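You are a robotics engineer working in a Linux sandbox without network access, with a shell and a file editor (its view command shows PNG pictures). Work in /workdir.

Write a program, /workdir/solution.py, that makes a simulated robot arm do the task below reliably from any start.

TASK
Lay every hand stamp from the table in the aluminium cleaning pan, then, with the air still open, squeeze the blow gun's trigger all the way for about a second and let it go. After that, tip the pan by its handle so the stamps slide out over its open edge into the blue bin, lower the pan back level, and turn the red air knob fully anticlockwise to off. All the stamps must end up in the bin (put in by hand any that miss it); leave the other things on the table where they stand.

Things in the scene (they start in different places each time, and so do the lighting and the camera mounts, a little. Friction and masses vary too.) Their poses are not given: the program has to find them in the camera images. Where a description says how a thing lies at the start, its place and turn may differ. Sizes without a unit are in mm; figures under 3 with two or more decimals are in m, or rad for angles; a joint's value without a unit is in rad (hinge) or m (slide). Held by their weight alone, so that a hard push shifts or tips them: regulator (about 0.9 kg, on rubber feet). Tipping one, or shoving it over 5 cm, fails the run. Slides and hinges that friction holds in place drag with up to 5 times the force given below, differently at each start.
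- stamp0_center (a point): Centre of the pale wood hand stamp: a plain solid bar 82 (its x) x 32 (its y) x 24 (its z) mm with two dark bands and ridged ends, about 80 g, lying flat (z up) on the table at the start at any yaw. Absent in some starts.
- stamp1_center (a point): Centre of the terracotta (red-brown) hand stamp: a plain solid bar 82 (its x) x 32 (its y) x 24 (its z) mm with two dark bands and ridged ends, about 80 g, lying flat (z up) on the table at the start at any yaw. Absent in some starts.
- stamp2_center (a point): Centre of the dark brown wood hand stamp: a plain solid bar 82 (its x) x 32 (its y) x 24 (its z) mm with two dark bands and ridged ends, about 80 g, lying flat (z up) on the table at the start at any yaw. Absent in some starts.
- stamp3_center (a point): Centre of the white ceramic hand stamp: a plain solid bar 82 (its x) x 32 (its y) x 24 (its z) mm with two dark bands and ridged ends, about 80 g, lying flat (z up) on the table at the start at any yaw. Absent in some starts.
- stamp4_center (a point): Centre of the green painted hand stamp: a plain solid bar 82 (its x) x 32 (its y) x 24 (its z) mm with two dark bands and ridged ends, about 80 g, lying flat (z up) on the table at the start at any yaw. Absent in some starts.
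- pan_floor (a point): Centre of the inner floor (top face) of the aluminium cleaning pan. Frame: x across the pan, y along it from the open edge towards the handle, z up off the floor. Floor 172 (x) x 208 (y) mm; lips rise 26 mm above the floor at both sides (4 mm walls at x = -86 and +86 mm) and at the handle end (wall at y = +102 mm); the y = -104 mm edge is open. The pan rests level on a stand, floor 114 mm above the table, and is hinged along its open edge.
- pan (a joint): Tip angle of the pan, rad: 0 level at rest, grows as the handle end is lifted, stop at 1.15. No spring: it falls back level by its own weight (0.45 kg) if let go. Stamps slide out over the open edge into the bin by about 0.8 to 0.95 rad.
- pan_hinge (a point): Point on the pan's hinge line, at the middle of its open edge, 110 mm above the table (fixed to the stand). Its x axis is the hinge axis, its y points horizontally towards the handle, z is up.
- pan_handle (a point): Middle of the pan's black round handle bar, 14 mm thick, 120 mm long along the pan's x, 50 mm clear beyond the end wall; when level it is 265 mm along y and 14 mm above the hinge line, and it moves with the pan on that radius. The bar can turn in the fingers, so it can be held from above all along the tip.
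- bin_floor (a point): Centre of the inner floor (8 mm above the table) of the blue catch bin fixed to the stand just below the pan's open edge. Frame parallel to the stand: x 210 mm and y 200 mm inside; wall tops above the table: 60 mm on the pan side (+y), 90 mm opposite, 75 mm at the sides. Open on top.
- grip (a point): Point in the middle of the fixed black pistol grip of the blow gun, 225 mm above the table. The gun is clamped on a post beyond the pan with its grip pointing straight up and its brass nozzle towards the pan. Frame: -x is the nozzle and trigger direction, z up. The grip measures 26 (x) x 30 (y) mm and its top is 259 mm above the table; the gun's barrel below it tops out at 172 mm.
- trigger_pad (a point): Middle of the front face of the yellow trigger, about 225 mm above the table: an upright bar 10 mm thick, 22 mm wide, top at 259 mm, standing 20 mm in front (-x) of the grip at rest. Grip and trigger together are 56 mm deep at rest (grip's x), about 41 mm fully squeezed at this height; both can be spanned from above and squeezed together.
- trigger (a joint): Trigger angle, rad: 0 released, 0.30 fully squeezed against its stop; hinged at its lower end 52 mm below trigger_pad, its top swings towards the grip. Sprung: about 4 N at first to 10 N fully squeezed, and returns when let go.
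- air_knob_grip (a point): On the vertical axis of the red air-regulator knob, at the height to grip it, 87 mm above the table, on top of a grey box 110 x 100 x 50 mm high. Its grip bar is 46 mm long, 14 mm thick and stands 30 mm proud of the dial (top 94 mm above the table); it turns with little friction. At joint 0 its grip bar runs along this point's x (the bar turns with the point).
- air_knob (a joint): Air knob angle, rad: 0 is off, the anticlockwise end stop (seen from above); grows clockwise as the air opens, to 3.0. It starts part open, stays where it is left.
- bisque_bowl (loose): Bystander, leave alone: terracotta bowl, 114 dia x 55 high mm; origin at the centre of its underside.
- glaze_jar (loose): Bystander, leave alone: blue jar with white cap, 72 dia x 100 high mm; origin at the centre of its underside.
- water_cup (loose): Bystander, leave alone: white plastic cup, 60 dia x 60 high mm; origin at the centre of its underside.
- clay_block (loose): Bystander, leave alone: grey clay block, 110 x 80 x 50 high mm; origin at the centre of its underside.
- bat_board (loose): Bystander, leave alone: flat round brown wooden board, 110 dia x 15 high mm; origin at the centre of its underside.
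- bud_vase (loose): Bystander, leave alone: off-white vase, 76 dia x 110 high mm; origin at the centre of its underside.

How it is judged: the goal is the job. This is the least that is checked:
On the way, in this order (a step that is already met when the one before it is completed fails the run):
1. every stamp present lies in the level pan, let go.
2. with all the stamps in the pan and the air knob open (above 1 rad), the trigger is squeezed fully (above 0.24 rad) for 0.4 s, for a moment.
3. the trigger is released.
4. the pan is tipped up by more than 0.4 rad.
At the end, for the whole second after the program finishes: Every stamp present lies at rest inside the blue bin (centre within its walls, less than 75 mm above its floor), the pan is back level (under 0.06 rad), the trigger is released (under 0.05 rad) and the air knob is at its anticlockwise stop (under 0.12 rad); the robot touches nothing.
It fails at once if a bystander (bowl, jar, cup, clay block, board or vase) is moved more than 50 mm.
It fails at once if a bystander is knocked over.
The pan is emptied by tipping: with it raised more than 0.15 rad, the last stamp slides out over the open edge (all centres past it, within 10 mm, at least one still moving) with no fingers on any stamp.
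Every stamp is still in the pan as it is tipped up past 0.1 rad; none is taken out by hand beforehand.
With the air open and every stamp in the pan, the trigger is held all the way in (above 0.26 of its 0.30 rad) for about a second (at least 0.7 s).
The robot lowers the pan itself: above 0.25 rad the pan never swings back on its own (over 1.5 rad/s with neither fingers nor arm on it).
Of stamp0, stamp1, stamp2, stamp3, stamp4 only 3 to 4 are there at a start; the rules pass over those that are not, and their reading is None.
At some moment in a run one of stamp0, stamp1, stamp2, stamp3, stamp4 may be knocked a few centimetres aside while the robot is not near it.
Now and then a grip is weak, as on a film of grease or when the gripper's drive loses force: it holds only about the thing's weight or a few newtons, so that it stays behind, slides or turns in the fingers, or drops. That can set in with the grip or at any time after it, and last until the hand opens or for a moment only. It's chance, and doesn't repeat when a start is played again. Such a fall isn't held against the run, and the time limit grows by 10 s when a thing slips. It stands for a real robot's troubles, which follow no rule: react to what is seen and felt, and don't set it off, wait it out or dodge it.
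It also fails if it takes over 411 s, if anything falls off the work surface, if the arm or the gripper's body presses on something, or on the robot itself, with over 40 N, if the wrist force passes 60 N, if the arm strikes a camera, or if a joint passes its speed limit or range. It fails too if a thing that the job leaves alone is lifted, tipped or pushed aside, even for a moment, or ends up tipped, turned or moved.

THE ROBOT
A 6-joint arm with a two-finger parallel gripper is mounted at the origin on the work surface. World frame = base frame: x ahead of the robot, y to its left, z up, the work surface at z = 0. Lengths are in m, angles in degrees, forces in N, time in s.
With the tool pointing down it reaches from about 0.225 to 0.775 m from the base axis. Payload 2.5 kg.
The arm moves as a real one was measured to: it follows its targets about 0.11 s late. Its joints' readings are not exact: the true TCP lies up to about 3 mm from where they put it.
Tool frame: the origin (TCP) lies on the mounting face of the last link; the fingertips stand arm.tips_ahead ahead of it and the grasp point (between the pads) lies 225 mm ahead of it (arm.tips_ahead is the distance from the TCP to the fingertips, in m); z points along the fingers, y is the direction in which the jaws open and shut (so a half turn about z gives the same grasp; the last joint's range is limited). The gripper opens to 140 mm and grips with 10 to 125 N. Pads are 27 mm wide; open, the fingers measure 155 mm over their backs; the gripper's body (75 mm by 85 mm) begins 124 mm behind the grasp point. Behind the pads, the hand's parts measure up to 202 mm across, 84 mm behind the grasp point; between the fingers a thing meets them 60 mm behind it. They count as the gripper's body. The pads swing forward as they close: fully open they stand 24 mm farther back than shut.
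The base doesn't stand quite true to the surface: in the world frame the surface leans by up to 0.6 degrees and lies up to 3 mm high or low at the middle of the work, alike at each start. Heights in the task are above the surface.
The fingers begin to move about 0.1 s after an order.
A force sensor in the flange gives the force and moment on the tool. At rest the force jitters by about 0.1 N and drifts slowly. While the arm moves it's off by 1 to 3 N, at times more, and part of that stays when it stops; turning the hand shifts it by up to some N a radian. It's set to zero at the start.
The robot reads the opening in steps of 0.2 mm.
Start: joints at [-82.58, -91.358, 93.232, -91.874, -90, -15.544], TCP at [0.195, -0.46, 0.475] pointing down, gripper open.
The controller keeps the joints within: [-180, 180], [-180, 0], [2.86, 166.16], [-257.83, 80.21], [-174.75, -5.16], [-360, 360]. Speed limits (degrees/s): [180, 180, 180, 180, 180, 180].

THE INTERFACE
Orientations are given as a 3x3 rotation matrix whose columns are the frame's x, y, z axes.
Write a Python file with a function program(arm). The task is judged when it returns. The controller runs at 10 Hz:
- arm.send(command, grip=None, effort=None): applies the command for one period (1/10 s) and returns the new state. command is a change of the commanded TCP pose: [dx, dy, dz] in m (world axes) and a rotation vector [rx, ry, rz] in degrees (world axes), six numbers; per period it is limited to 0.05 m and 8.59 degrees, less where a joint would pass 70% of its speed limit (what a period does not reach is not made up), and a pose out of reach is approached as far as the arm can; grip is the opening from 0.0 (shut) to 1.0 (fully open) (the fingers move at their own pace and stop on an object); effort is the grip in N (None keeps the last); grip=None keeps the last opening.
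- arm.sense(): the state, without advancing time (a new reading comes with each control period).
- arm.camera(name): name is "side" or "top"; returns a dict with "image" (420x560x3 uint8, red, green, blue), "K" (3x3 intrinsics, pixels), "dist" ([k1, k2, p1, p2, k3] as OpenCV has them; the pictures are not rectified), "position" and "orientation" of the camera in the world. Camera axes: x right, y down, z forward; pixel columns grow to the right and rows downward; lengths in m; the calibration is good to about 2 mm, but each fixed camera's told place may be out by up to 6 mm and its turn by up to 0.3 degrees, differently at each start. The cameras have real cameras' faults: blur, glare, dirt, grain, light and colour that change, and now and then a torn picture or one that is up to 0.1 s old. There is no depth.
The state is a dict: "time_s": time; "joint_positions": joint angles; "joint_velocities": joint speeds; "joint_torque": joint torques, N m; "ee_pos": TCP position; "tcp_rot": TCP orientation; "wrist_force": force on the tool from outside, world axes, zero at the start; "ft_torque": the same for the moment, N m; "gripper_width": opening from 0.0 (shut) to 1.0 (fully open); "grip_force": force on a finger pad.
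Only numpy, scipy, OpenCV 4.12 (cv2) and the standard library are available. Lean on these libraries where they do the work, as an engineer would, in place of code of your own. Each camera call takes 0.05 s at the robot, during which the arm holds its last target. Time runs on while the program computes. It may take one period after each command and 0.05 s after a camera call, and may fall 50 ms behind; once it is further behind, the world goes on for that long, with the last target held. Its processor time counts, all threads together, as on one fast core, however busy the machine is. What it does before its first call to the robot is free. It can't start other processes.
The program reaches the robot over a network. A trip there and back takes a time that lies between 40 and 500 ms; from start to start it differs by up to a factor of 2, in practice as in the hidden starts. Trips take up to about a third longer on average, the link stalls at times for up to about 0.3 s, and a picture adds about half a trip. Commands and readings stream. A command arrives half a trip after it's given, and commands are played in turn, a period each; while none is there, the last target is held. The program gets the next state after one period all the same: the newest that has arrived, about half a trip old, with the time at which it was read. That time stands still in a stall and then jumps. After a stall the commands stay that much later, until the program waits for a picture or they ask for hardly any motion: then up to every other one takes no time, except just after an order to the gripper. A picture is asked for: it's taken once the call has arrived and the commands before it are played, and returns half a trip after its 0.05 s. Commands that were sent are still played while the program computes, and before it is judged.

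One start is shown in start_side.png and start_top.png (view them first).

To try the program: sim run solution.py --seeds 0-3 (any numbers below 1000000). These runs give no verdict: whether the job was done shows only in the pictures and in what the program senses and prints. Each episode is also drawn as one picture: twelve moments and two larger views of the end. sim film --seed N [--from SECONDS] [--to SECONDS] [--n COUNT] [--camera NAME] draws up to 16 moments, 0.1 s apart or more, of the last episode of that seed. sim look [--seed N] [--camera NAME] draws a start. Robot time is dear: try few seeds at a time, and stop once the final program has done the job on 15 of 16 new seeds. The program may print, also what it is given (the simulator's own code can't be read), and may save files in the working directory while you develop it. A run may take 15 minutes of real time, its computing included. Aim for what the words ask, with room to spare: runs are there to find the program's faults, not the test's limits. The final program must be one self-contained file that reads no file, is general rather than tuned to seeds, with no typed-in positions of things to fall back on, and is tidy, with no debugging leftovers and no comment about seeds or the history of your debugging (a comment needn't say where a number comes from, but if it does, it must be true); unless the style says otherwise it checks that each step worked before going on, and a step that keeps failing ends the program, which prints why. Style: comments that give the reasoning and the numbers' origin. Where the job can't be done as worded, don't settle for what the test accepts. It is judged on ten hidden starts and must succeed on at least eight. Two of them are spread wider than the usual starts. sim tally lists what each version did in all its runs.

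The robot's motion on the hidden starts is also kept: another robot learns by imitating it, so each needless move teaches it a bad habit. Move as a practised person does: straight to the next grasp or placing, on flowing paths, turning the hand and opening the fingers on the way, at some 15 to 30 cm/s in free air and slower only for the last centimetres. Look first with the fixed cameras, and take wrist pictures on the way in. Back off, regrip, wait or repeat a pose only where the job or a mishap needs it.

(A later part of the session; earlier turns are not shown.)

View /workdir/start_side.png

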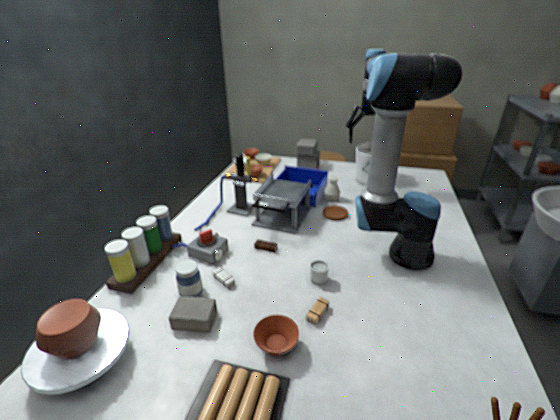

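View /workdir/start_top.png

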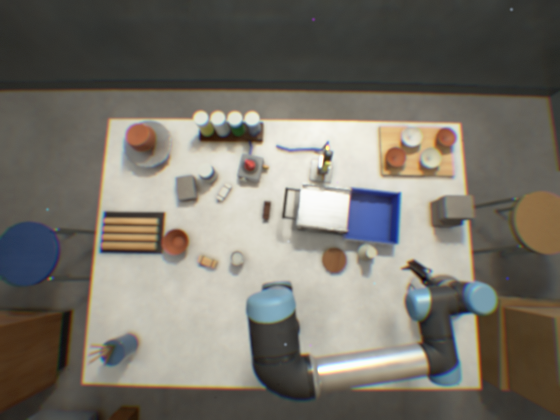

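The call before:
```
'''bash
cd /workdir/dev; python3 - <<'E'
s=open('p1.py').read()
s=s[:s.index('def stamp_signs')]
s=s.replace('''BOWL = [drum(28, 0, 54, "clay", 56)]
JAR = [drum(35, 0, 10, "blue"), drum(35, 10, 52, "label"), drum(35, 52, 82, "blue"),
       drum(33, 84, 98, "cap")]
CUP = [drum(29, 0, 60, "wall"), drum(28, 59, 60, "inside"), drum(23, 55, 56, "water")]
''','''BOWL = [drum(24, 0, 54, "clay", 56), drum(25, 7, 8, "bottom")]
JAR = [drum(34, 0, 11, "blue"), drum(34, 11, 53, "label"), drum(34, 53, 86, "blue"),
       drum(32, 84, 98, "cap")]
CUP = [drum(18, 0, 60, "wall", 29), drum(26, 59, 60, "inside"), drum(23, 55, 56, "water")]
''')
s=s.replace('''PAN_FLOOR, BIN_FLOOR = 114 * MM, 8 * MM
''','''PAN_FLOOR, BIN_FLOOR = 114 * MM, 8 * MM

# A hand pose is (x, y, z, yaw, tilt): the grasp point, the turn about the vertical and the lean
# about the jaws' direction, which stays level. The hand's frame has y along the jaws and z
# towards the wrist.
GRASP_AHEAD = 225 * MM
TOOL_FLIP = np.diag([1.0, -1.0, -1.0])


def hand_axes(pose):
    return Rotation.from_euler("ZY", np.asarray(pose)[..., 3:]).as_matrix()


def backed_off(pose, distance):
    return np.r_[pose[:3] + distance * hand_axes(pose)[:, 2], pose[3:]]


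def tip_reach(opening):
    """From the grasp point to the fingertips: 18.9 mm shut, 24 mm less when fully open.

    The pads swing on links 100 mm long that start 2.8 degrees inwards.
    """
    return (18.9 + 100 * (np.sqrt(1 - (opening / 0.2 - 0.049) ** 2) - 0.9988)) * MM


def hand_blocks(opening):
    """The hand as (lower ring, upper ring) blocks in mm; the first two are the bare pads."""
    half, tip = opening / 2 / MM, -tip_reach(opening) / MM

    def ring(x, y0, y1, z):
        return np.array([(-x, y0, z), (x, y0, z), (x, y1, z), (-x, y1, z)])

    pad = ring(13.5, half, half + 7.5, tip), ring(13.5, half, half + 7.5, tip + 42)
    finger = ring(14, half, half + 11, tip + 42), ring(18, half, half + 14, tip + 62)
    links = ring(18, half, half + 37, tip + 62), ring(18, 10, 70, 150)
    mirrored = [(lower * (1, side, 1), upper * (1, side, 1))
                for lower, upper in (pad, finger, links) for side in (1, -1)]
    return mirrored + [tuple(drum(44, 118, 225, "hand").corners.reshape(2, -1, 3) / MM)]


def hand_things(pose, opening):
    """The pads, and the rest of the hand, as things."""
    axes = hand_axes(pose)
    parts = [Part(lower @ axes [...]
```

        self.find_bystander(pictures, CUP, drum(30, 0, 60, "cup"), whiteness(pictures, 0.058),
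                            [(circle(29), 60), (circle(25), 56), (circle(19), 0)], 0.15)

    def find_vase(self, pictures):
        """The arm hides the vase at the start; it matters only for a stamp that has strayed."""
        self.vase = self.vase or self.find_bystander(
            pictures, VASE, drum(38, 0, 110, "vase"), whiteness(pictures, 0.11),
            [(circle(20), 110), (circle(37), 40), (circle(30), 0)], 0.15)

    def table_cells(self, top):
        """Where a stamp could lie: clear of the known things and of clutter too big for one."""
        r, g, b = cv2.split(top.map(0.0))
        bare = (greyness(r, g, b) > 0.75) & (g > 0.5 * cv2.blur(g, (81, 81)))
        known = top.camera.to_map(np.uint8(top.hidden(self.fixtures, 0.0)), 0.0) > 0
        clutter = cv2.medianBlur(np.uint8(~bare & ~known), 7)
        clutter = cv2.morphologyEx(clutter, cv2.MORPH_OPEN, np.ones((27, 27), np.uint8))
        clear = cv2.dilate(clutter, np.ones((13, 13), np.uint8)) == 0
        return clear & open_cells(self.fixtures, 0.012)

    def floor_cells(self, z):
        """Where a stamp's centre can be on the floor of the pan, or of the bin."""
        x, y, _ = np.moveaxis(self.station.local(np.dstack([GRID, np.zeros(MAP_SHAPE)])), 2, 0) / MM
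        if z == PAN_FLOOR:
            return (np.abs(x) < 74) & (y > 0) & (y < 194)
        return (np.abs(x) < 95) & (np.abs(y + 113) < 90)

    def find_stamps(self, pictures, z, cells, tries, least=0.0, others=()):
        """Stamps lying at height z in the given cells, the likeliest first."""
        masks = [picture.hidden([*self.fixtures, *others], z + 4 * MM) for picture in pictures]
        yaws = np.radians(np.arange(0, 180, 12))
        bands = [(x, -16, x, 16) for x in (-28, -20, 20, 28)]
        scores = seen_scores(pictures, masks, rectangle(41, 16), z + 22 * MM, yaws) \
            + 0.4 * np.maximum(seen_scores(pictures, masks, bands, z + 24 * MM, yaws), 0)
        found = []
        for guess, score in itertools.islice(peaks(scores * cells, yaws, 0.04), tries):
            if score < 0.22:  # the faintest white stamps score 0.3
                break
            stamp = self.fit_stamp(pictures, masks, guess, z)
            if stamp.likeness < 2 and score > 0.45:
                # A shadow at one end lengthens the outline: slide along it.
                slid = [guess + shift * MM * rot_z(guess[2])[:, 0] for shift in (-22, -11, 11, 22)]
                again = self.fit_stamp(pictures, masks,
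                                       likeliest(pictures, masks, STAMP, slid, z)[0], z)
                stamp = max(stamp, again, key=lambda s: s.likeness)
            if stamp.likeness > least:
                found.append(stamp)
        stamps = []
        for stamp in sorted(found, key=lambda s: -s.likeness):
            if not any(overlap(stamp, other) for other in stamps):
                stamps.append(stamp)
        return stamps

    @staticmethod
    def fit_stamp(pictures, masks, guess, z):
        stamp, likenesses = Thing(STAMP, guess, z), []
        for picture, mask in zip(pictures, masks):
            match = Match(picture, STAMP, guess, z, mask)
            if match.visible > 0.55:
                stamp.sight(match.refine(rounds=5))
                likenesses.append(stamp_likeness(picture, mask, match))
        places = [stamp.place_for(camera) for camera in stamp.sightings]
        # Two cameras put a real stamp some 3 mm apart; having only one counts as 7 mm.
        apart = np.linalg.norm(places[0] - places[1]) / MM if len(places) == 2 else 7
        stamp.likeness = np.mean(likenesses or [-np.inf]) - 0.19 * min(apart, 15)
        return stamp

    def follow_stamp(self, stamp, side, others):
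        """The stamp as it now lies, knocked aside or not; None if the side view cannot tell."""
        mask = side.hidden([*self.fixtures, *others], stamp.z + 4 * MM)
        before = stamp.pose
        match = Match(side, STAMP, before, stamp.z, mask)
        if match.visible < 0.55:
            return stamp  # hidden: nothing speaks against its place
        match.refine(rounds=4)
        moved = np.linalg.norm(match.pose[:2] - before[:2]) + 0.04 * abs(match.pose[2] - before[2])
        likeness = stamp_likeness(side, mask, match)
        self.dbg2.append((round(moved * 1e3, 1), round(likeness, 1), round(match.explained(), 2)))
        if moved < 7 * MM and (likeness > 0 or match.explained() > 0.45):
            return stamp
        cells = cells_near(before, 0.11)
        if stamp.z == 0:
            cells &= open_cells(self.fixtures, 0.012)
        found = self.find_stamps([side], stamp.z, cells, 3, -1.5, others)
        if found:
            return found[0]
        return stamp if moved < 5 * MM and match.explained() > 0.25 else None

    dbg2 = []


def overlap(stamp, other):
    """Whether two stamps are too close to be different ones."""
    spine = np.array([other.at(x, 0, 12) for x in (-25, 0, 25)])
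    return stamp.distance(spine, 0.02).min() < 5 * MM


# ---------------------------------------------------------------------------------- planning

def clearance(poses, cloud, obstacles, within):
    """For each hand pose, how far the cloud stays from the obstacles, at most `within`."""
    poses = np.atleast_2d(poses)
    points = (cloud @ hand_axes(poses).transpose(0, 2, 1) + poses[:, None, :3]).reshape(-1, 3)
    low, high = points.min(0)[:2], points.max(0)[:2]
    distance = np.full(len(points), within)
    for thing in obstacles:
        place = thing.pose[:2]
        size = max(np.abs(solid.corners[:, :2]).max() for solid in thing.solids)
        if np.abs(np.clip(place, low, high) - place).max() < 1.5 * size + within:
            distance = np.minimum(distance, thing.distance(points, within))
    return distance.reshape(len(poses), -1).min(1)


def nearest_yaw(yaw, present):
    """Of the yaws half a turn apart, the nearest; kept well inside the last joint's range."""
    yaw = present + wrap(yaw - present, np.pi)
    return yaw - np.pi * np.sign(yaw) if abs(yaw) > np.radians(200) else yaw


class Grasp(NamedTuple):
    """A way to hold a stamp, in the stamp's frame."""
    by_ends: bool  # jaws along the stamp instead of across it
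    tilt: float
    offset: float  # of the pads from the stamp's centre
    margin: float  # between each open pad and the stamp

    @property
    def width(self):
        return 82 * MM if self.by_ends else 32 * MM

    @property
    def penalty(self):
        """In clearance that is worth giving up for an upright, centred grasp by the sides."""
        return 2.5 * MM * self.by_ends + 5 * MM * abs(self.tilt) + 0.08 * abs(self.offset)

    def hand_pose(self, stamp_pose, z):
        """The pads' lowest corner is 7 mm up, and their middle line meets the stamp 14 mm up."""
        yaw = stamp_pose[2] + self.by_ends * np.pi / 2
        height = 7 * MM + 13.5 * MM * abs(np.sin(self.tilt)) \
            + tip_reach(self.width) * np.cos(self.tilt)
        along = self.offset + (height - 14 * MM) * np.tan(self.tilt)
        return np.r_[stamp_pose[:2] + along * rot_z(yaw)[:2, 0], z + height, yaw, self.tilt]

    def load(self):
        """Points on the held stamp, in the hand's frame."""
        pose = self.hand_pose(np.zeros(3), 0.0)
        return (skin([STAMP[0].corners.reshape(2, 4, 3) / MM]) - pose[:3]) @ hand_axes(pose)


GRASPS = sorted((Grasp(by_ends, tilt, offset * MM, margin * MM)
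                 for by_ends, offsets in ((False, (0, -10, 10, -20, 20)), (True, (0,)))
                 for offset in offsets
                 for tilt in np.radians([0, -10, 10, -20, 20, -30, 30, -40, 40])
                 for margin in (16, 12, 8)),
                key=lambda grasp: grasp.penalty - grasp.margin)
AMPLE = 14 * MM  # more clearance than this is no better: things are placed to about 3 mm
TIGHT = 3 * MM  # the least that is ever tried
HOVER = 70 * MM  # from here the side camera sees both the pads and what is under them


def facing(pose, present):
    """The same grip at the yaw nearest to the present one."""
    yaw = nearest_yaw(pose[3], present[3])
    return np.r_[pose[:3], yaw, pose[4] * np.cos(yaw - pose[3])]


def plan_grasp(stamp, obstacles):
    """The grasp that leaves most room on the way in and out, as (worth, grasp)."""
    best, stamp_pose = (-np.inf, None), stamp.pose
    for grasp in GRASPS:
        if min(grasp.margin, AMPLE) - grasp.penalty <= best[0]:
            continue
        pose = grasp.hand_pose(stamp_pose, stamp.z)
        room = min(grasp.margin, AMPLE)
        way_in = np.array([backed_off(pose, d) for d in (0.0, 0.02, 0.045, HOVER)])
        if elbow_angle(way_in).min() < 0.2:
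            continue
        cloud = hand_cloud(grasp.width + 2 * grasp.margin)
        for poses in (way_in[:1], way_in[1:]):
            if room - grasp.penalty > best[0]:
                room = min(room, clearance(poses, cloud, obstacles, AMPLE).min())
        if room >= TIGHT and room - grasp.penalty > best[0] \
                and clearance(way_in[1:], grasp.load(), obstacles, AMPLE).min() > 0:
            best = room - grasp.penalty, grasp
    return best


# Places for stamps in the station's frame: (x, y, yaw), the favoured ones first. In the pan they
# go two abreast and lengthwise, the row at the handle first; the rest serve when those are
# blocked.
PAN_PLACES = [(x, y, np.pi / 2) for y in (146, 48, 34, 122, 97, 72) for x in (-36, 36)] \
    + [(x, y, 0.0) for y in range(170, 19, -25) for x in (0, -26, 26)]
BIN_PLACES = [(x, y, np.pi / 2) for y in (-150, -100, -70) for x in (0, -55, 55)]
RELEASE_MARGIN = 7 * MM
DROP = 3 * MM  # a stamp is let go this far up, since heights are good to about 2 mm


def plan_release(grasp, held_at, station, places, z, obstacles):
    """Where to let go of a stamp that was gripped at `held_at`: (hand pose, stamp)."""
    cloud = hand_cloud(grasp.width + 2 * RELEASE_MARGIN)
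    best = -np.inf, None, None
    # On a crowded floor the stamp is let go just above the ones that are there.
    for lift, (rank, (x, y, yaw)) in itertools.product((0.0, 0.028, 0.055), enumerate(places)):
        for turn in (0.0, np.pi):
            stamp = Thing(STAMP, (*station.at(x, y, 0)[:2], station.pose[2] + yaw + turn), z)
            pose = grasp.hand_pose(stamp.pose, z + DROP + lift)
            # The stamp turns with the hand, so the half turn that facing() chose must be kept.
            pose[3:] = pose[3] + held_at[3] - held_at[5], held_at[4]
            pose[3] = held_at[3] + wrap(pose[3] - held_at[3])
            cost = 0.25 * MM * rank + 0.4 * lift + 0.1 * MM * abs(pose[3] - held_at[3]) \
                + 3 * MM * max(0.0, abs(pose[3] - held_at[3]) - 0.55 * np.pi)
            if 11 * MM - cost <= best[0] or abs(pose[3]) > np.radians(260):
                continue
            way_in = np.array([backed_off(pose, d) for d in (0.0, 0.025)])
            # The floor is meant to be near: it is left out by testing the load's top half only.
            load = grasp.load()
            load = load[(load @ hand_axes(grasp.hand_pose(np.zeros(3), 0.0)).T)[:, 2] > 0]
            room = clearance(way_in, np.vstack([cloud, load]), obstacles, 11 * MM).min()
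            if room >= TIGHT and room - cost > best[0]:
                best = room - cost, pose, stamp
    if best[1] is None:
        raise Failure("there is no room to put the stamp down")
    return best[1:]


def line(start, end):
    return np.linspace(start, end, int(np.linalg.norm((end - start)[:3]) / (2 * MM)) + 2)


def arch(start, end, cloud, obstacles, room):
    """The shortest arch (a cubic Bezier curve) that leaves and arrives along the fingers and
    keeps `room` from the obstacles, or near its ends as much as the ends themselves have."""
    at_ends = clearance([start, end], cloud, obstacles, room)
    span = np.linalg.norm((end - start)[:3])
    least_radius = min(0.3, np.hypot(*start[:2]), np.hypot(*end[:2]))  # round the robot's base

    def curve(rises, count):
        t = np.linspace(0, 1, count)[:, None]
        poses = ((1 - t) ** 3 * start + 3 * (1 - t) ** 2 * t * backed_off(start, rises[0])
                 + 3 * (1 - t) * t ** 2 * backed_off(end, rises[1]) + t ** 3 * end)
        poses[:, :2] *= np.maximum(1, least_radius / np.hypot(*poses[:, :2].T))[:, None]
        return poses

    def length(rises):
        return np.linalg.norm(np.diff(curve(rises, 12)[:, :3], axis=0), axis=1).sum()

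    steps = min(0.03, span / 4) + np.array([0.0, 0.03, 0.07, 0.12, 0.18, 0.26])
    best = -np.inf, None
    for rises in sorted(itertools.product(steps, steps), key=length):
        poses = curve(rises, 12 + int(span / 0.03))
        gone = [np.linalg.norm(poses[:, :3] - pose[:3], axis=1) for pose in (start, end)]
        # Between its ends the hand flies above the tallest bystander (110 mm), seen or not.
        aside = [np.linalg.norm(poses[:, :2] - pose[:2], axis=1) for pose in (start, end)]
        floor = np.minimum(0.155, np.minimum(start[2] + 0.5 * aside[0], end[2] + 0.5 * aside[1]))
        if (poses[:, 2] < floor - 0.01).any() or elbow_angle(poses[1:-1]).min() < 0.1:
            continue
        needed = np.minimum(room, np.minimum(at_ends[0] + 0.2 * gone[0], at_ends[1] + 0.2 * gone[1]))
        spare = (clearance(poses, cloud, obstacles, room) - 0.8 * needed + MM).min()
        if spare > best[0]:
            best = spare, rises
        if spare >= 0:
            break
    if best[1] is None or best[0] < -0.3 * room:
        raise Failure("there is no clear path")
    return curve(best[1], 200)


def timed(path, gentle_end):
    """The poses along a path, one a period, within speed and acceleration limits."""
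    speed, acceleration = 0.3, 0.7
    # Turns and the elbow's bend count as distance: at full speed 60 and 70 degrees a second,
    # which keeps the joints under the 126 at which the controller starts to drop motion.
    steps = np.diff(np.column_stack([path, elbow_angle(path)]), axis=0)
    lengths = np.max([np.linalg.norm(steps[:, :3], axis=1),
                      np.linalg.norm(steps[:, 3:5], axis=1) * speed / np.radians(60),
                      np.abs(steps[:, 5]) * speed / np.radians(70)], 0)
    along = np.r_[0, np.cumsum(lengths)]
    if along[-1] < 0.5 * MM:
        return path[-1:]
    s = np.linspace(0, along[-1], int(along[-1] / (2 * MM)) + 4)
    path = interpolate.make_interp_spline(along + 1e-9 * np.arange(len(along)), path, k=1)(s)
    bend = np.linalg.norm(np.gradient(np.gradient(path[:, :3], s, axis=0), s, axis=0), axis=1)
    limit = np.minimum(speed ** 2, 1.2 / (ndimage.uniform_filter1d(bend, 9) + 1e-6))
    limit[along[-1] - s < gentle_end] = 0.07 ** 2
    limit[[0, -1]] = 0
    squares = np.min(limit + 2 * acceleration * np.abs(s[:, None] - s), 1)
    times = np.r_[0, np.cumsum(2 * s[1] / (np.sqrt(squares[1:]) + np.sqrt(squares[:-1])))]
    ticks = np.linspace(0, times[-1], int(np.ceil(times[-1] / 0.1)) + 1)[1:]
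    return interpolate.make_interp_spline(times, path, k=1)(ticks)
E
cat > c.py <<'E'


# ------------------------------------------------------------------------------------- robot

class Robot:
    """The arm, commanded in hand poses in the table's frame."""

    FULL_OPENING = 140 * MM
    BUMP = 25.0  # N; in free motion the sensor strays by under 6

    def __init__(self, arm):
        self.arm, self.cameras = arm, {}
        self.state = arm.sense()
        self.tcp, self.tcp_axes = self.state["ee_pos"], self.state["tcp_rot"]
        axes = TABLE_AXES.T @ self.tcp_axes
        self.pose = np.r_[self.measured_place(), np.arctan2(axes[1, 0], axes[0, 0]), 0.0]
        self.opening = self.width

    @property
    def width(self):
        return self.state["gripper_width"] * self.FULL_OPENING

    @property
    def force(self):
        return self.state["wrist_force"] @ TABLE_AXES

    def measured_place(self):
        point = self.state["ee_pos"] + GRASP_AHEAD * self.state["tcp_rot"][:, 2]
        return (point - TABLE_ORIGIN) @ TABLE_AXES

    def step(self, pose=None, opening=None, effort=None):
        """One period: go to the pose, or stay, and pass on an order for the fingers."""
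        if pose is not None:
            self.pose = np.array(pose)
        if opening is not None:
            self.opening = opening
        axes = TABLE_AXES @ hand_axes(self.pose) @ TOOL_FLIP
        tcp = TABLE_AXES @ self.pose[:3] + TABLE_ORIGIN - GRASP_AHEAD * axes[:, 2]
        turn = Rotation.from_matrix(axes @ self.tcp_axes.T).as_rotvec(degrees=True)
        grip = None if opening is None else opening / self.FULL_OPENING
        self.state = self.arm.send(np.r_[tcp - self.tcp, turn], grip, effort)
        self.tcp, self.tcp_axes = tcp, axes

    def hold(self, periods, opening=None, effort=None):
        self.step(None, opening, effort)
        for _ in range(periods - 1):
            self.step()

    def follow(self, path, opening=None, open_after=0.0, gentle_end=0.0, stop_if=None):
        """Run along the path; False if it ended early on a bump or on `stop_if`.

        The fingers get their order once the hand is `open_after` from where it began.
        """
        start, force = self.pose, self.force
        poses = timed(path, gentle_end)
        for i, pose in enumerate(poses):
            due = np.linalg.norm((pose - start)[:3]) >= open_after or i == len(poses) - 1
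            self.step(pose, opening if due and opening != self.opening else None)
            if np.linalg.norm(self.force - force) > self.BUMP:
                return False
            if stop_if and stop_if():
                ahead = poses[min(i + 1, len(poses) - 1)] - pose
                for share in (0.65, 0.3):  # brake
                    self.step(self.pose + share * ahead)
                return False
        return True

    def look(self, *names, shots=1):
        """Pictures from the named cameras, once the arm has caught up with its target."""
        taken = [[self.arm.camera(name) for _ in range(shots)] for name in names]
        self.state = self.arm.sense()
        robot = [*hand_things(self.pose, self.opening), arm_thing(self.state["joint_positions"])]
        for name, some in zip(names, taken):
            if name not in self.cameras:
                self.cameras[name] = Camera(name, some[0])
        return [Picture(self.cameras[name], some, robot) for name, some in zip(names, taken)]

    def grip_fixed(self, thickness, effort):
        """Close on something that will not give way, and move so that both pads bear alike.

        Off centre, one pad stops the jaws early and bends the arm aside; the opening that is
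        left over and the bend add up to the error. Returns the periods that an order takes to
        show in the readings.
        """
        unloaded, opening = self.force, self.width
        self.step(None, max(thickness - 12 * MM, 2 * MM), effort)
        lag = 1
        while self.width > opening - 2 * MM and lag < 20:
            self.step()
            lag += 1
        for _ in range(15):
            before, time = self.width, self.state["time_s"]
            self.step()
            if self.state["time_s"] > time + 0.05 and before - self.width < 1.5 * MM:
                break
        jaws = hand_axes(self.pose)[:, 1]
        push = (self.force - unloaded) @ jaws
        if abs(push) > 4:
            error = (self.measured_place() - self.pose[:3]) @ jaws \
                + np.sign(push) * max(self.width - thickness, 0) / 2
            for _ in range(2):
                self.step(self.pose + np.r_[np.clip(error, -0.015, 0.015) * jaws / 2, 0, 0])
        return lag


# --------------------------------------------------------------------------------------- job

class Job:
    TRIES = 4  # of any one step
    SURE = 2.0  # the likeness needed to believe in a stamp that is not known to be missing

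    def __init__(self, arm):
        self.robot = Robot(arm)
        pictures = self.robot.look("top", "side", shots=2)
        self.scene = scene = Scene(*pictures)
        # There are three stamps at least, so the first three need less proof than a fourth.
        found = scene.find_stamps(pictures, 0.0, scene.table_cells(pictures[0]), 12, -2.5)
        self.loose = found[:3] + [stamp for stamp in found[3:4] if stamp.likeness > -0.7]
        self.laid = []  # the stamps that are where they are being gathered
        self.count = 3  # how many are known to exist

    def run(self):
        self.fill_pan()
        self.repeat(self.squeeze_trigger, "the trigger does not stay fully in")
        self.empty_pan()
        self.repeat(self.close_air, "the air knob does not reach its stop")

    def repeat(self, attempt, complaint):
        if not any(attempt() for _ in range(self.TRIES)):
            raise Failure(complaint)

    def obstacles(self, but=None):
        stamps = [stamp for stamp in self.loose + self.laid if stamp is not but]
        return self.scene.fixtures + stamps

    def route(self, goal, opening, leave=0.0, arrive=0.0, load=None):
        """A path to the goal: straight out for `leave`, an arch, straight in for `arrive`."""
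        here = self.robot.pose
        start, end = backed_off(here, leave), backed_off(goal, arrive)
        if load is None:
            cloud, room = hand_cloud(max(opening, self.robot.opening)), 0.025
        else:
            cloud, room = np.vstack([hand_cloud(opening), load]), 0.04  # a stamp may swing down
        return np.vstack([line(here, start), arch(start, end, cloud, self.obstacles(), room),
                          line(end, goal)])

    def go(self, goal, opening, arrive=0.0):
        """Take the empty hand to the goal, first drawing the fingers clear of what they held."""
        leave, self.leave = self.leave, 0.0
        path = self.route(goal, opening, leave, arrive)
        if not self.robot.follow(path, opening, leave, gentle_end=arrive / 2):
            raise Failure("the hand ran into something")

    leave = 0.0  # how far the fingers reach down beside what they last let go

    def look(self, *names):
        self.robot.hold(1)  # the arm is 0.11 s behind its targets
        return self.robot.look(*names)

    # The stamps

    def gather(self, places, z):
        """Carry each loose stamp to one of the places; False as soon as one goes astray."""
        while self.loose:
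            plans = [(*plan_grasp(stamp, self.obstacles(stamp)), stamp) for stamp in self.loose]
            # The roomiest goes first: that frees its neighbours, and the cameras are not yet
            # checked against the hand. Among equals, the one nearest to the pan.
            pan = self.scene.station.at(0, 104, 0)[:2]
            _, grasp, stamp = max(
                plans, key=lambda plan: plan[0] - 0.004 * np.linalg.norm(plan[2].pose[:2] - pan))
            if grasp is None:
                raise Failure("a stamp lies where the fingers cannot get at it")
            pose = facing(grasp.hand_pose(stamp.pose, stamp.z), self.robot.pose)
            self.go(backed_off(pose, HOVER), grasp.width + 2 * grasp.margin)
            if not self.carry(stamp, places, z):
                return False
        return True

    def carry(self, stamp, places, z):
        """From above the stamp: look again, pick it up and lay it down. False if it is lost."""
        robot, scene = self.robot, self.scene
        side, = self.look("side")
        scene.sight_fingers(side)
        for i, old in enumerate(self.loose):
            if np.linalg.norm(old.pose[:2] - stamp.pose[:2]) < 0.16:
                others = [other for other in self.loose if other is not old]
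                new = scene.follow_stamp(old, side, others)
                if old is stamp:
                    if new is None:
                        return False
                    stamp = new
                self.loose[i] = new or old
        _, grasp = plan_grasp(stamp, self.obstacles(stamp))
        if grasp is None:
            return False
        exact = grasp.hand_pose(stamp.pose, stamp.z)
        pose = facing(exact, robot.pose)
        opening = grasp.width + 2 * grasp.margin
        self.loose.remove(stamp)
        if not robot.follow(self.route(pose, opening, arrive=0.04), opening, gentle_end=0.012):
            robot.follow(line(robot.pose, backed_off(pose, HOVER)))
            return False
        # 15 N is ample for 80 g, yet lets the stamp slide rather than be forced onto a floor.
        # The order is for 20 mm under its width, so the opening shows if it is gone.
        robot.hold(3, grasp.width - 20 * MM, 15)
        goal, laid = plan_release(grasp, np.r_[pose, exact[3]], scene.station, places, z,
                                  self.obstacles())
        load = grasp.load() @ rot_z(pose[3] - exact[3])
        path = self.route(goal, grasp.width, 0.03, 0.03, load)

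        def empty():
            return robot.width < grasp.width - 14 * MM

        robot.follow(path, gentle_end=0.012, stop_if=empty)
        # A stamp that has slid in the fingers meets the floor early; it is let go all the same.
        arrived = np.linalg.norm((robot.pose - goal)[:3]) < 0.03
        robot.hold(1)
        lost = empty()
        robot.hold(2, grasp.width + 2 * RELEASE_MARGIN)
        self.leave = 0.03
        if lost or empty() or not arrived:
            self.count = max(self.count, len(self.laid) + len(self.loose) + stamp.likeness > self.SURE)
            return False
        self.laid.append(laid)
        self.count = max(self.count, len(self.laid))
        return True

    def over_gun(self):
        pose = np.r_[self.scene.gun.at(-9, 0, 292), self.scene.gun.pose[2] + np.pi / 2, 0.0]
        return facing(pose, self.robot.pose)

    def over_knob(self):
        regulator = self.scene.regulator
        pose = np.r_[regulator.at(0, 0, 89) + HOVER * UP,
                     regulator.pose[2] + self.scene.bar_turn, 0.0]
        return facing(pose, self.robot.pose)

    def take_stock(self):
        """Look for the stamps on the table, in the bin and in the pan, while it is being filled."""
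        scene = self.scene
        pictures = self.look("top", "side")
        in_pan = scene.find_stamps(pictures, PAN_FLOOR, scene.floor_cells(PAN_FLOOR), 5, 0.0)
        # One that was laid there and is now hidden still counts.
        unseen = [old for old in self.laid if not any(overlap(new, old) for new in in_pan)]
        loose = scene.find_stamps(pictures, 0.0, scene.table_cells(pictures[0]), 7, -1.0) \
            + scene.find_stamps(pictures, BIN_FLOOR, scene.floor_cells(BIN_FLOOR), 2, self.SURE)
        loose.sort(key=lambda stamp: -stamp.likeness)
        missing = self.count - max(len(in_pan), len(self.laid))
        self.loose = [stamp for i, stamp in enumerate(loose[:4 - len(in_pan)])
                      if i < missing or stamp.likeness > self.SURE]
        room = max(self.count - len(in_pan) - len(self.loose), len(self.laid) - len(in_pan), 0)
        self.laid = in_pan + unseen[:min(room, 4 - len(in_pan) - len(self.loose))]
        if any(stamp.z == 0 and scene.station.local(stamp.at(0, 0, 0))[1] < 0.1
               for stamp in self.loose):
            scene.find_vase(pictures)
        return len(self.loose) + len(self.laid) >= self.count

    def fill_pan(self):
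        """Ends with every stamp in the pan and the hand above the gun."""
        for _ in range(2 * self.TRIES):
            if not self.gather(PAN_PLACES, PAN_FLOOR):
                print("a stamp was not where expected, or slipped: looking for it")
                self.rise()
                self.take_stock()
                if self.loose:
                    continue
            # Above the gun the arm leaves both cameras a view of the table.
            self.go(self.over_gun(), 96 * MM)
            if not self.take_stock() and not self.loose:
                self.go(self.over_knob(), 96 * MM)
                self.take_stock()
            elif not self.loose and len(self.laid) >= self.count:
                return
        raise Failure(f"only {len(self.laid)} of {self.count} stamps could be laid in the pan")

    def rise(self):
        """Lift the fingers out of the side camera's way, if they are down at a floor."""
        robot = self.robot
        over_pan = self.scene.station.distance(robot.pose[None, :3], 0.1)[0] < 0.06
        lift = 0.06 if over_pan else 0.1 - robot.pose[2]
        if lift > 0.005:
            robot.follow(line(robot.pose, backed_off(robot.pose, lift)))
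        self.leave = 0.0

    # The trigger

    def squeeze_trigger(self):
        """Span grip and trigger from above and squeeze them for a second; True if it held."""
        robot, gun = self.robot, self.scene.gun
        squeezed = 41.5 * MM
        # The pads reach down to 220 mm, where the squeezed pair spans -30 to 13 mm in the gun's x.
        goal = np.r_[gun.at(-9, 0, 238), self.over_gun()[3:]]
        if robot.pose[2] > goal[2] + 0.01:
            self.go(goal, 96 * MM, arrive=0.04)
        # The spring needs 10 N at the pad, and some 12 N as low as the fingertips.
        lag = robot.grip_fixed(squeezed, 18)
        since, longest = None, 0.0

        def watch():
            nonlocal since, longest
            # 0.26 rad, the least that counts as all the way in, is 2 mm short of the stop.
            if robot.width < squeezed + 2 * MM and robot.state["grip_force"] > 8:
                since = since or robot.state["time_s"]
                longest = max(longest, robot.state["time_s"] - since)
            else:
                since = None

        for _ in range(lag + 12):
            watch()
            # The jaws stay shut for the lag that the order to open will take.
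            if since and longest + 0.1 * lag >= 1.0:
                break
            robot.step()
        robot.step(None, 96 * MM)
        for _ in range(20):
            watch()
            if robot.width > 60 * MM:
                break
            robot.step()
        self.leave = 0.055
        return longest > 0.75

    # The pan

    def empty_pan(self):
        """Ends with every stamp in the bin and the hand above the knob."""
        scene = self.scene
        for _ in range(self.TRIES):
            self.repeat(self.tip_pan, "the pan's handle keeps slipping")
            self.laid = []
            self.go(self.over_knob(), 46 * MM)
            if not self.check_bin():
                continue
            for _ in range(self.TRIES):
                if not self.loose:
                    return
                print("a stamp missed the bin: putting it in by hand")
                self.gather(BIN_PLACES, BIN_FLOOR)
                self.go(self.over_knob(), 46 * MM)
                self.check_bin()
            raise Failure("a stamp that missed the bin could not be put in")
        raise Failure(f"stamps stay in the pan, {len(scene.fixtures)}")

    def check_bin(self):
        """Note the stamps in the bin and any that missed it; False if some are still in the pan."""
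        scene = self.scene
        pictures = top, side = self.look("top", "side")
        scene.sight_fingers(side)
        self.loose = []
        self.laid = scene.find_stamps([top], BIN_FLOOR, scene.floor_cells(BIN_FLOOR), 5)
        # Stamps on top of each other cannot be counted, but then none must be seen elsewhere.
        if len(self.laid) >= self.count:
            return True
        self.loose = scene.find_stamps(pictures, 0.0, scene.table_cells(top), 6, self.SURE)
        if self.loose:
            scene.find_vase(pictures)
        return not scene.find_stamps(pictures, PAN_FLOOR, scene.floor_cells(PAN_FLOOR), 3, self.SURE)

    def tip_pan(self):
        """Swing the handle up and lower it again, hand upright; True unless it slipped away."""
        robot, station = self.robot, self.scene.station
        # The bar sits 27 mm up the pads, in case it creeps down them.
        goal = facing(np.r_[station.at(0, 265, 116), station.pose[2], 0.0], robot.pose)
        self.go(goal, 44 * MM, arrive=0.04)
        unloaded = robot.force
        # The handle carries under 5 N. A light grip lets the bar slide before forces build up.
        robot.grip_fixed(13.4 * MM, 12)
        start, axes, give = robot.pose, station.frame[1], np.zeros(3)
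        # The stamps are off by 0.95 rad and the stop is at 1.15. The pause lets the last one go.
        up, down = (1.06 * (1 - np.cos(np.linspace(0, np.pi, n))) / 2 for n in (27, 24))
        slipped = False
        for angle in np.r_[up[1:], np.full(5, up[-1]), down[-2::-1]]:
            swing = axes @ Rotation.from_euler("x", angle).as_matrix()
            # The hinge allows no motion across the pan or along it: yield slowly to such forces.
            # The gain is low, as the arm has up to 20 N/mm and the readings are up to 0.7 s late.
            push = ((robot.force - unloaded) @ swing)[:2]
            give += swing[:, :2] @ (push - np.clip(push, -4, 4)) * 0.007 * MM
            robot.step(start + np.r_[(swing - axes) @ (0, 0.265, 0.014) + give, 0, 0])
            slipped = robot.width < 8 * MM
            if slipped:
                print("the handle slipped from the fingers")
                break
        robot.hold(1)
        robot.hold(3, 44 * MM)
        self.leave = 0.0 if slipped else 0.04
        return not slipped

    # The knob

    def close_air(self):
        """From above the knob, turn it anticlockwise until its stop is felt; True if it was."""
        robot, scene = self.robot, self.scene
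        goal = backed_off(self.over_knob(), -HOVER)
        self.go(goal, 46 * MM, arrive=0.04)
        robot.grip_fixed(13.4 * MM, 10)
        off = goal[3] + np.pi - scene.bar_turn
        felt = self.turn_to_stop(off)
        robot.hold(3, 46 * MM)
        robot.follow(line(robot.pose, backed_off(robot.pose, HOVER)))
        if felt:
            return True
        scene.read_knob(self.look("side")[0])
        print(f"the knob's stop was not felt; it looks {np.pi - scene.bar_turn:.2f} rad open")
        return abs(wrap(scene.bar_turn, np.pi)) < 0.08

    def turn_to_stop(self, off):
        """Turn briskly to just short of the yaw `off`, then creep on until the torque rises."""
        robot = self.robot
        near = np.r_[robot.pose[:3], max(off - 0.07, robot.pose[3]), 0.0]
        # At 4 degrees a second the readings' delay lets the hand overrun the stop by only 2.
        creep = near + np.arange(0.007, 0.3, 0.007)[:, None] * (0, 0, 0, 1, 0)
        torques = []
        for pose in np.vstack([timed(np.linspace(robot.pose, near), 0.0), creep]):
            robot.step(pose)
            if robot.width > 19 * MM:  # the bar has prised a weak grip open
                return False
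            torques.append(-robot.state["ft_torque"][2])
            # Turning takes some 0.07 N m; the regulator holds 0.25 before it turns on its feet.
            if len(torques) > 12 and min(torques[-2:]) > np.median(torques[6:]) + 0.08:
                return pose[3] > off - 0.15
        return False


def program(arm):
    try:
        Job(arm).run()
    except Failure as failure:
        print("Stopped:", failure)
E
sed -i 's/^from scipy import fft/from scipy import fft, interpolate, ndimage/' a.py; cat a.py b.py c.py > ../solution.py
cat > t3.py <<'E'
from h import *
sys.path.insert(0,'/workdir'); import solution as S
def scene(s):
    d=load(s); st=d['s']; pose=np.r_[st['ee_pos']-[0,0,.225],-1.17,0]; rob=[*S.hand_things(pose,.14),S.arm_thing(st['joint_positions'])]
    P=[S.Picture(S.Camera(n,d[n][0]),d[n][:2],rob) for n in('top','side')]
    return P,S.Scene(*P)
def job(s):
    t=time.process_time(); P,sc=scene(s); t1=time.process_time()
    st=sc.find_stamps(P,0.,sc.table_cells(P[0]),12,-2.5); t2=time.process_time()
    L=st[:3]+[x for x in st[3:4] if x.likeness>-.7]
    pl=[S.plan_grasp(x,sc.fixtures+[y for y in L if y is not x]) for x in L]; t3=time.process_time()
    dis=[np.linalg.norm(x.place_for(sc.cameras[0])-x.place_for(sc.cameras[1]))*1e3 if len(x.sightings)==2 else -1 for x in sc.fixtures]
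    dy=[np.degrees(np.diff([v[1] for v in x.sightings.values()]))[0] for x in sc.fixtures[:3]]
    txt=f'{s} {t1-t:.1f}/{t2-t1:.1f}/{t3-t2:.1f}s dis {np.round(dis).astype(int)} dyaw {np.round(dy).astype(int)} {sc.dbg} L {np.round([x.likeness for x in st],1)} '+' '.join('X' if g is None else f'{w*1e3:.0f}'+('' if w>.0139 else f'({"E"*g.by_ends}t{np.degrees(g.tilt):.0f}o{g.offset*1e3:.0f}m{g.margin*1e3:.0f})') for w,g in pl)
    im=draw(S,P[0],sc.fixtures+L,(140,400,120,300),1.5); cv2.putText(im,str(s),(5,20),0,.7,(255,0,0),2)
    return txt,im,sc.regulator.pose[2],sc.bar_turn
if __name__=='__main__':
    a,b=map(int,sys.argv[1:3])
    R=Pool(4).map(job,range(a,b))
    for r in R: print(r[0])
    print(np.round([r[2] for r in R],2),np.round([r[3] for r in R],1))
    for j in range(len(R)//30): save(f'/tmp/a{j}.png',np.vstack([np.hstack([r[1] for r in R[j*30+i*5:j*30+i*5+5]]) for i in range(6)]))
E
python3 t3.py 0 60
```

```text
0 6.0/1.3/0.1s dis [ 2  3  5 10 12  8 10  4] dyaw [ 0  1 -2] [0.39, 0.55, 0.71, 0.72, 0.41] L [5.8 5.5 4.7] 14 14 14
1 5.7/1.4/0.1s dis [1 2 2 1 8 7 6 2] dyaw [ 0  1 -2] [0.77, 0.48, 0.66, 1.2, 0.45] L [9.3 7.8 5.3] 14 14 14
2 7.6/1.5/0.1s dis [0 1 1 2 8 5 3 6] dyaw [ 0  0 -3] [0.46, 0.44, 0.69, 1.33, 0.39] L [7.8 6.9 5.2 5.2] 14 14 13(t0o10m16) 14
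3 7.2/1.6/0.1s dis [ 2  2  4 -1  4  4  6] dyaw [ 1  1 -4] [0.44, 0.55, 0.55, 0.2, 0.4] L [6.3 3.5 0.1] 13(t0o10m16) 14 14
4 6.3/1.3/0.2s dis [ 2  2  3 -1  5  5  7] dyaw [ 0  1 -2] [0.68, 0.6, 0.58, 0.2, 0.4] L [5.7 5.3 5. ] 14 14 12(t0o20m16)
5 6.0/1.4/0.2s dis [2 2 1 5 6 4 5] dyaw [ 1  0 -1] [0.84, 0.46, 0.25, 1.31, 0.5] L [6.5 6.4 4.5] 14 14 12(Et0o0m16)
6 7.2/1.5/0.2s dis [ 3  4  2 12  8  3  7] dyaw [ 0  0 -2] [0.53, 0.55, 0.47, 0.2, 0.45] L [7.5 4.4 4.1 1.1] 14 13(t10o0m16) 14 14
7 7.3/1.6/0.6s dis [2 1 1 4 4 4] dyaw [ 1  1 -3] [0.3, 0.44, 0.59, 0.2, 0.29] L [ 6.7  4.2  1.5  1.4 -2.1] 11(t40o0m16) 14 14 13(t0o-10m16)
8 6.5/1.4/0.1s dis [1 2 2 1 3 3 6 2] dyaw [1 1 0] [1.16, 0.47, 0.48, 1.31, 0.28] L [9.6 8.9 7.7] 14 14 14
9 6.3/1.8/0.4s dis [ 1  2  3  6 10  5  3  5] dyaw [ 1  0 -1] [0.75, 0.48, 0.66, 1.38, 0.19] L [7.6 6.  4.5] 12(t10o10m16) 12(t20o0m16) 14
10 5.8/1.0/0.1s dis [ 0  2  2 -1  6  3  6] dyaw [ 0  1 -2] [0.73, 0.73, 0.71, 0.2, 0.26] L [6.3 5.8 1.3] 12(t-10o-10m16) 14 14
11 5.3/1.4/0.1s dis [3 3 3 3 6 5 2] dyaw [ 0 -1 -1] [0.54, 0.52, 0.54, 0.2, 0.32] L [ 8.1  7.7  7.2 -2.3] 13(t0o10m16) 14 14
12 4.7/1.5/0.0s dis [ 0  2  2 -1  4  4  5] dyaw [ 1  0 -1] [0.35, 0.81, 0.44, 0.2, 0.57] L [6.8 4.7] 14 14
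13 5.3/1.4/0.2s dis [3 3 1 1 6 2 7 5] dyaw [ 0 -1 -1] [0.7, 0.59, 0.79, 1.46, 0.64] L [8.9 7.9 7.7 4.6] 13(t0o10m16) 14 14 13(t10o0m16)
14 6.5/1.5/0.1s dis [ 1  0  1  6  5  2 -1  2] dyaw [0 0 0] [0.43, 0.57, 0.72, 0.26, 0.63] L [ 8.1  6.9  5.8  3.1 -1.7] 14 14 14 14
15 6.8/1.7/3.3s dis [2 1 2 4 3 4 5 0] dyaw [ 0  0 -1] [0.76, 0.64, 0.63, 1.37, 0.6] L [7.7 5.4 3.9 0.3] 12(Et0o0m16) 11(Et-10o0m16) 12(Et0o0m16) X
16 7.3/1.6/0.4s dis [1 1 1 4 2 1 7 2] dyaw [0 0 0] [0.73, 0.63, 0.59, 1.21, 0.55] L [ 7.4  3.5  1.7 -1.3] 14 14 11(Et-10o0m16)
17 7.3/1.5/0.2s dis [2 3 1 2 7 3 4 3] dyaw [ 0  0 -2] [0.77, 0.52, 0.72, 1.0, 0.58] L [9.4 9.  7.2 3. ] 14 13(t10o0m16) 13(t0o10m16) 14
18 7.4/1.4/0.8s dis [ 1  3  2 17  9  4  6] dyaw [ 1  0 -2] [0.32, 0.44, 0.45, 0.2, 0.24] L [8.9 8.9 4.2] 14 14 8(t0o0m8)
19 6.8/1.4/1.5s dis [0 1 1 3 4 4 6 1] dyaw [ 0  0 -1] [0.64, 0.75, 0.58, 0.62, 0.64] L [ 7.5  6.1  4.7  0.4 -2.4] 14 8(Et-40o0m16) 14 8(Et20o0m16)
20 4.6/0.9/0.1s dis [ 0  2  1  4  3  3 -1  7] dyaw [ 1  0 -1] [0.96, 0.57, 0.51, 1.14, 0.27] L [8.4 7.1 6.2 2.1] 14 14 12(t0o-20m16) 14
21 4.8/1.1/0.1s dis [ 1  2  1  4 10  8  8  5] dyaw [ 0  0 -1] [0.41, 0.52, 0.54, 0.59, 0.44] L [7.7 5.3 4.1 3.6] 14 14 14 14
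22 5.1/1.1/0.0s dis [ 1  1  2  6  9  4 10  3] dyaw [ 1  2 -3] [0.32, 0.69, 0.66, 0.54, 0.3] L [6.4 6.3 6.3] 14 14 14
23 5.1/1.4/0.1s dis [3 2 3 9 6 8 9 3] dyaw [1 1 1] [0.48, 0.75, 0.71, 0.53, 0.61] L [7.  5.6 4.8] 14 12(t0o-20m16) 14
24 6.2/1.2/0.2s dis [2 3 1 2 8 4 2 6] dyaw [ 0  0 -1] [0.79, 0.61, 0.69, 1.43, 0.45] L [7.6 7.1 4.2] 12(Et0o0m16) 14 12(Et0o0m16)
25 6.5/1.2/0.4s dis [ 4  2  2  9  1  3 -1  3] dyaw [ 0  1 -1] [0.39, 0.59, 0.49, 0.75, 0.51] L [ 6.2  5.1  4.   3.8 -0.9] 14 14 10(t0o-20m12) 14
26 5.7/1.2/0.0s dis [ 2  3  2 -1  7  6  6] dyaw [ 1  1 -2] [0.58, 0.56, 0.75, 0.2, 0.44] L [8.8 6.8 5.8] 14 14 14
27 6.8/1.5/0.1s dis [ 2  2  1  4  3  4 -1  4] dyaw [ 0  0 -1] [0.32, 0.37, 0.54, 0.94, 0.63] L [5.3 4.  3.6] 14 14 14
28 6.6/1.3/0.2s dis [ 2  3  5  3  3 -1  6] dyaw [ 0  0 -1] [0.3, 0.34, 0.45, 0.5, 0.65] L [ 5.7  5.6  5.6  3.7 -0.1] 14 12(Et0o0m16) 14 14
29 6.7/1.3/0.1s dis [ 3  1  3  5 11  6  1  7] dyaw [ 0  0 -2] [0.63, 0.43, 0.6, 1.25, 0.25] L [7.3 6.5 3.3] 14 14 14
30 6.1/1.5/0.4s dis [2 2 1 5 1 1 5 0] dyaw [0 1 1] [0.86, 0.64, 0.67, 0.95, 0.7] L [ 7.   6.6  6.1  3.4 -2.3] 12(t0o0m12) 14 13(t0o0m16) 12(t0o-20m16)
31 5.9/1.3/0.1s dis [2 5 4 6 3 9 2] dyaw [ 1  1 -1] [0.3, 0.59, 0.54, 1.37, 0.49] L [9.  5.8 5.3] 14 14 14
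32 6.9/2.0/0.1s dis [1 2 2 5 7 4 3 1] dyaw [ 0  0 -1] [1.0, 0.45, 0.68, 1.5, 0.61] L [ 7.5  7.   6.7  5.2 -1.9] 14 14 14 14
33 8.0/1.5/0.4s dis [3 2 1 3 8 2 7 2] dyaw [ 0  0 -2] [0.64, 0.67, 0.72, 0.77, 0.35] L [ 8.8  8.6  4.8  4.1 -0.5] 12(Et0o0m16) 13(t0o10m16) 14 14
34 6.7/1.4/0.1s dis [ 4  1  3 11  2  6  1  6] dyaw [0 0 1] [0.59, 0.7, 0.55, 0.48, 0.69] L [5.1 3.2 2.7 2. ] 14 14(t0o0m16) 14 14
35 7.1/1.3/0.1s dis [1 1 1 2 8 5 8 1] dyaw [ 0  1 -2] [0.34, 0.58, 0.64, 1.34, 0.51] L [ 8.9  5.9  5.7  4.3 -2.4] 14 13(t0o10m16) 14 14
36 6.6/1.4/0.1s dis [ 2  0  2  5  4  2 -1  1] dyaw [1 1 0] [0.47, 0.44, 0.37, 0.24, 0.61] L [6.7 5.5 5.2 3.  0.4] 14 14 14 14
37 6.4/1.5/0.1s dis [1 3 2 4 6 4 2 7] dyaw [ 1  0 -1] [0.91, 0.56, 0.63, 1.21, 0.32] L [7.4 7.1 6.2 5.9] 14 14 14 14
38 6.9/1.6/0.3s dis [ 2  1  3 10  2  2  5  2] dyaw [ 1  1 -2] [0.54, 0.49, 0.58, 1.02, 0.65] L [5.6 4.7 2.7 0.4] 14 14 14 12(Et0o0m16)
39 7.8/1.6/0.3s dis [ 3  1  2  9  3  2 -1  5] dyaw [ 0  0 -1] [0.42, 0.59, 0.6, 0.38, 0.59] L [6.7 6.4 6.  4.7] 14 12(Et0o0m16) 14 14
40 8.5/2.0/0.1s dis [ 2  2  2  3  6  2 -1  7] dyaw [ 0  0 -2] [1.03, 0.59, 0.85, 1.24, 0.6] L [7.  6.5 5.5] 14 14 14
41 7.8/1.5/0.7s dis [ 0  1  1 -1  4  5  4] dyaw [1 1 1] [0.36, 0.62, 0.57, 0.2, 0.61] L [7.5 5.5 4.4] 14 14 10(t40o0m16)
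42 7.3/1.5/0.4s dis [2 2 1 2 6 2] dyaw [ 1  1 -1] [0.3, 0.68, 0.48, 0.2, 0.49] L [4.6 4.1 3.2 3.2] 12(t10o10m16) 14 14 12(Et0o0m16)
43 6.5/1.5/0.1s dis [ 4  3  1  5 10  7  1  5] dyaw [ 0  0 -2] [0.88, 0.45, 0.69, 1.23, 0.66] L [9.1 8.9 7.  2.8] 14 14 14 14
44 6.2/1.5/0.3s dis [ 2  2  4 39  6  4  6] dyaw [ 0  0 -3] [0.59, 0.51, 0.66, 0.2, 0.39] L [6.2 6.  5.9 0.7] 13(t0o10m16) 12(Et0o0m16) 14 14
45 8.0/1.6/0.1s dis [ 0  2  3 38  6  1  5] dyaw [ 1  1 -2] [0.31, 0.56, 0.77, 0.2, 0.35] L [7.9 5.  1.9] 14 14 14
46 6.5/1.2/0.1s dis [ 3  3  0 31  5  2  7] dyaw [ 0  1 -3] [0.33, 0.55, 0.63, 0.2, 0.44] L [7.7 6.6 5.6] 14 14 14
47 7.1/1.4/0.0s dis [ 1  2  2 12  8  7] dyaw [ 0  1 -3] [0.3, 0.57, 0.52, 0.2, 0.33] L [4.8 4.1 3. ] 14 14 14
48 7.0/1.6/0.8s dis [3 2 5 3 5 5 1 2] dyaw [ 1  1 -2] [0.54, 0.58, 0.75, 1.27, 0.45] L [7.6 7.6 6.1 3.9] 14 10(Et20o0m16) 14 13(t10o0m16)
49 7.3/1.7/0.2s dis [ 1  1  2 12  7  6  6] dyaw [ 1 -1 -2] [0.3, 0.43, 0.51, 0.58, 0.36] L [7.7 6.6 1.6] 12(t10o10m16) 14 14
50 6.8/1.5/0.2s dis [ 0  1  1  7  2  4 15  3] dyaw [ 0  0 -1] [0.31, 0.61, 0.6, 0.63, 0.56] L [8.4 8.4 6.7 2.6] 14 13(t10o0m16) 14 12(t0o-20m16)
51 5.2/1.0/0.2s dis [2 3 3 6 8 6 7 4] dyaw [ 1  1 -2] [0.58, 0.48, 0.79, 0.76, 0.52] L [6.2 4.9 3.9] 14 13(t0o0m16) 12(Et0o0m16)
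52 6.9/1.3/0.1s dis [3 3 1 8 4 3 5 1] dyaw [ 0  0 -1] [0.46, 0.69, 0.68, 0.96, 0.62] L [ 7.   6.   4.9  4.2 -1.4] 14 13(t10o0m16) 14 14
53 7.2/1.6/0.1s dis [2 1 2 8 1 4 5 1] dyaw [ 0  0 -3] [0.52, 0.72, 0.65, 1.17, 0.7] L [6.2 6.  5.  4.3] 14 14 14 14
54 6.9/1.4/0.2s dis [1 2 1 5 4 9 8] dyaw [ 0  0 -3] [0.3, 0.57, 0.54, 1.25, 0.17] L [7.2 6.6 5.8 3.4] 13(t10o0m16) 14 14 12(t-10o-10m16)
55 5.9/1.5/0.2s dis [2 3 2 4 7 4 3 1] dyaw [ 0  1 -2] [0.54, 0.57, 0.75, 0.97, 0.4] L [ 7.9  5.3  1.9 -2.3] 14 14 12(Et0o0m16)
56 6.9/1.5/0.1s dis [2 4 3 4 9 5 6 8] dyaw [ 0  1 -2] [0.4, 0.41, 0.56, 1.11, 0.2] L [9.2 6.8 5.3 2.9] 14 14 14 14
57 7.2/1.5/0.1s dis [ 0  2  2  5  7  4 -1  6] dyaw [ 1  0 -1] [0.54, 0.54, 0.73, 1.01, 0.37] L [7.  6.3 5.6] 14 14 14
58 6.9/1.1/0.1s dis [ 3  3  1  1 10  4  5  2] dyaw [ 0  0 -2] [0.69, 0.64, 0.6, 1.14, 0.4] L [9.  8.5 7.  4.5] 14 14 14 12(t0o-20m16)
59 5.9/1.6/0.1s dis [ 1  1  3 11  7  7] dyaw [ 1  1 -1] [0.3, 0.48, 0.74, 0.2, 0.3] L [5.3 4.6 3.5 1.1] 14 14 14 13(t0o-10m16)
[-0.31  0.07 -0.22  0.02  0.03 -0.15  0.29 -0.14 -0.12 -0.26 -0.07  0.05 -0.25  0.27 -0.26  0.28  0.19  0.1   0.21  0.01 -0.12  0.17 -0.28 -0.07 -0.02  0.33 -0.06 -0.18  0.27  0.13  0.16  0.38  0.07 -0.27  0.17 -0.19
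 -0.02  0.18 -0.25  0.14 -0.24  0.31  0.33  0.31 -0.02  0.28  0.03  0.24 -0.25  0.13 -0.02  0.24  0.03 -0.1   0.17  0.11  0.1   0.03 -0.11  0.19] [1.8 1.8 1.8 0.8 0.6 1.8 1.2 1.2 1.3 1.2 0.8 1.4 1.2 0.6 1.2 1.4 1.4 1.1 1.4 1.1 1.5 0.8 1.5 1.2 1.5 1.6 1.6 1.5 0.4 1.6 0.8 1.3 1.5 1.4 1.2 0.8 1.9 1.6 1.2 0.6 1.6 0.8 1.3 1.6 1.5 1.6 1.  1.4 1.  1.8 0.5 1.5 1.2 1.6
 0.7 1.5 1.3 1.4 1.2 1.8]
```

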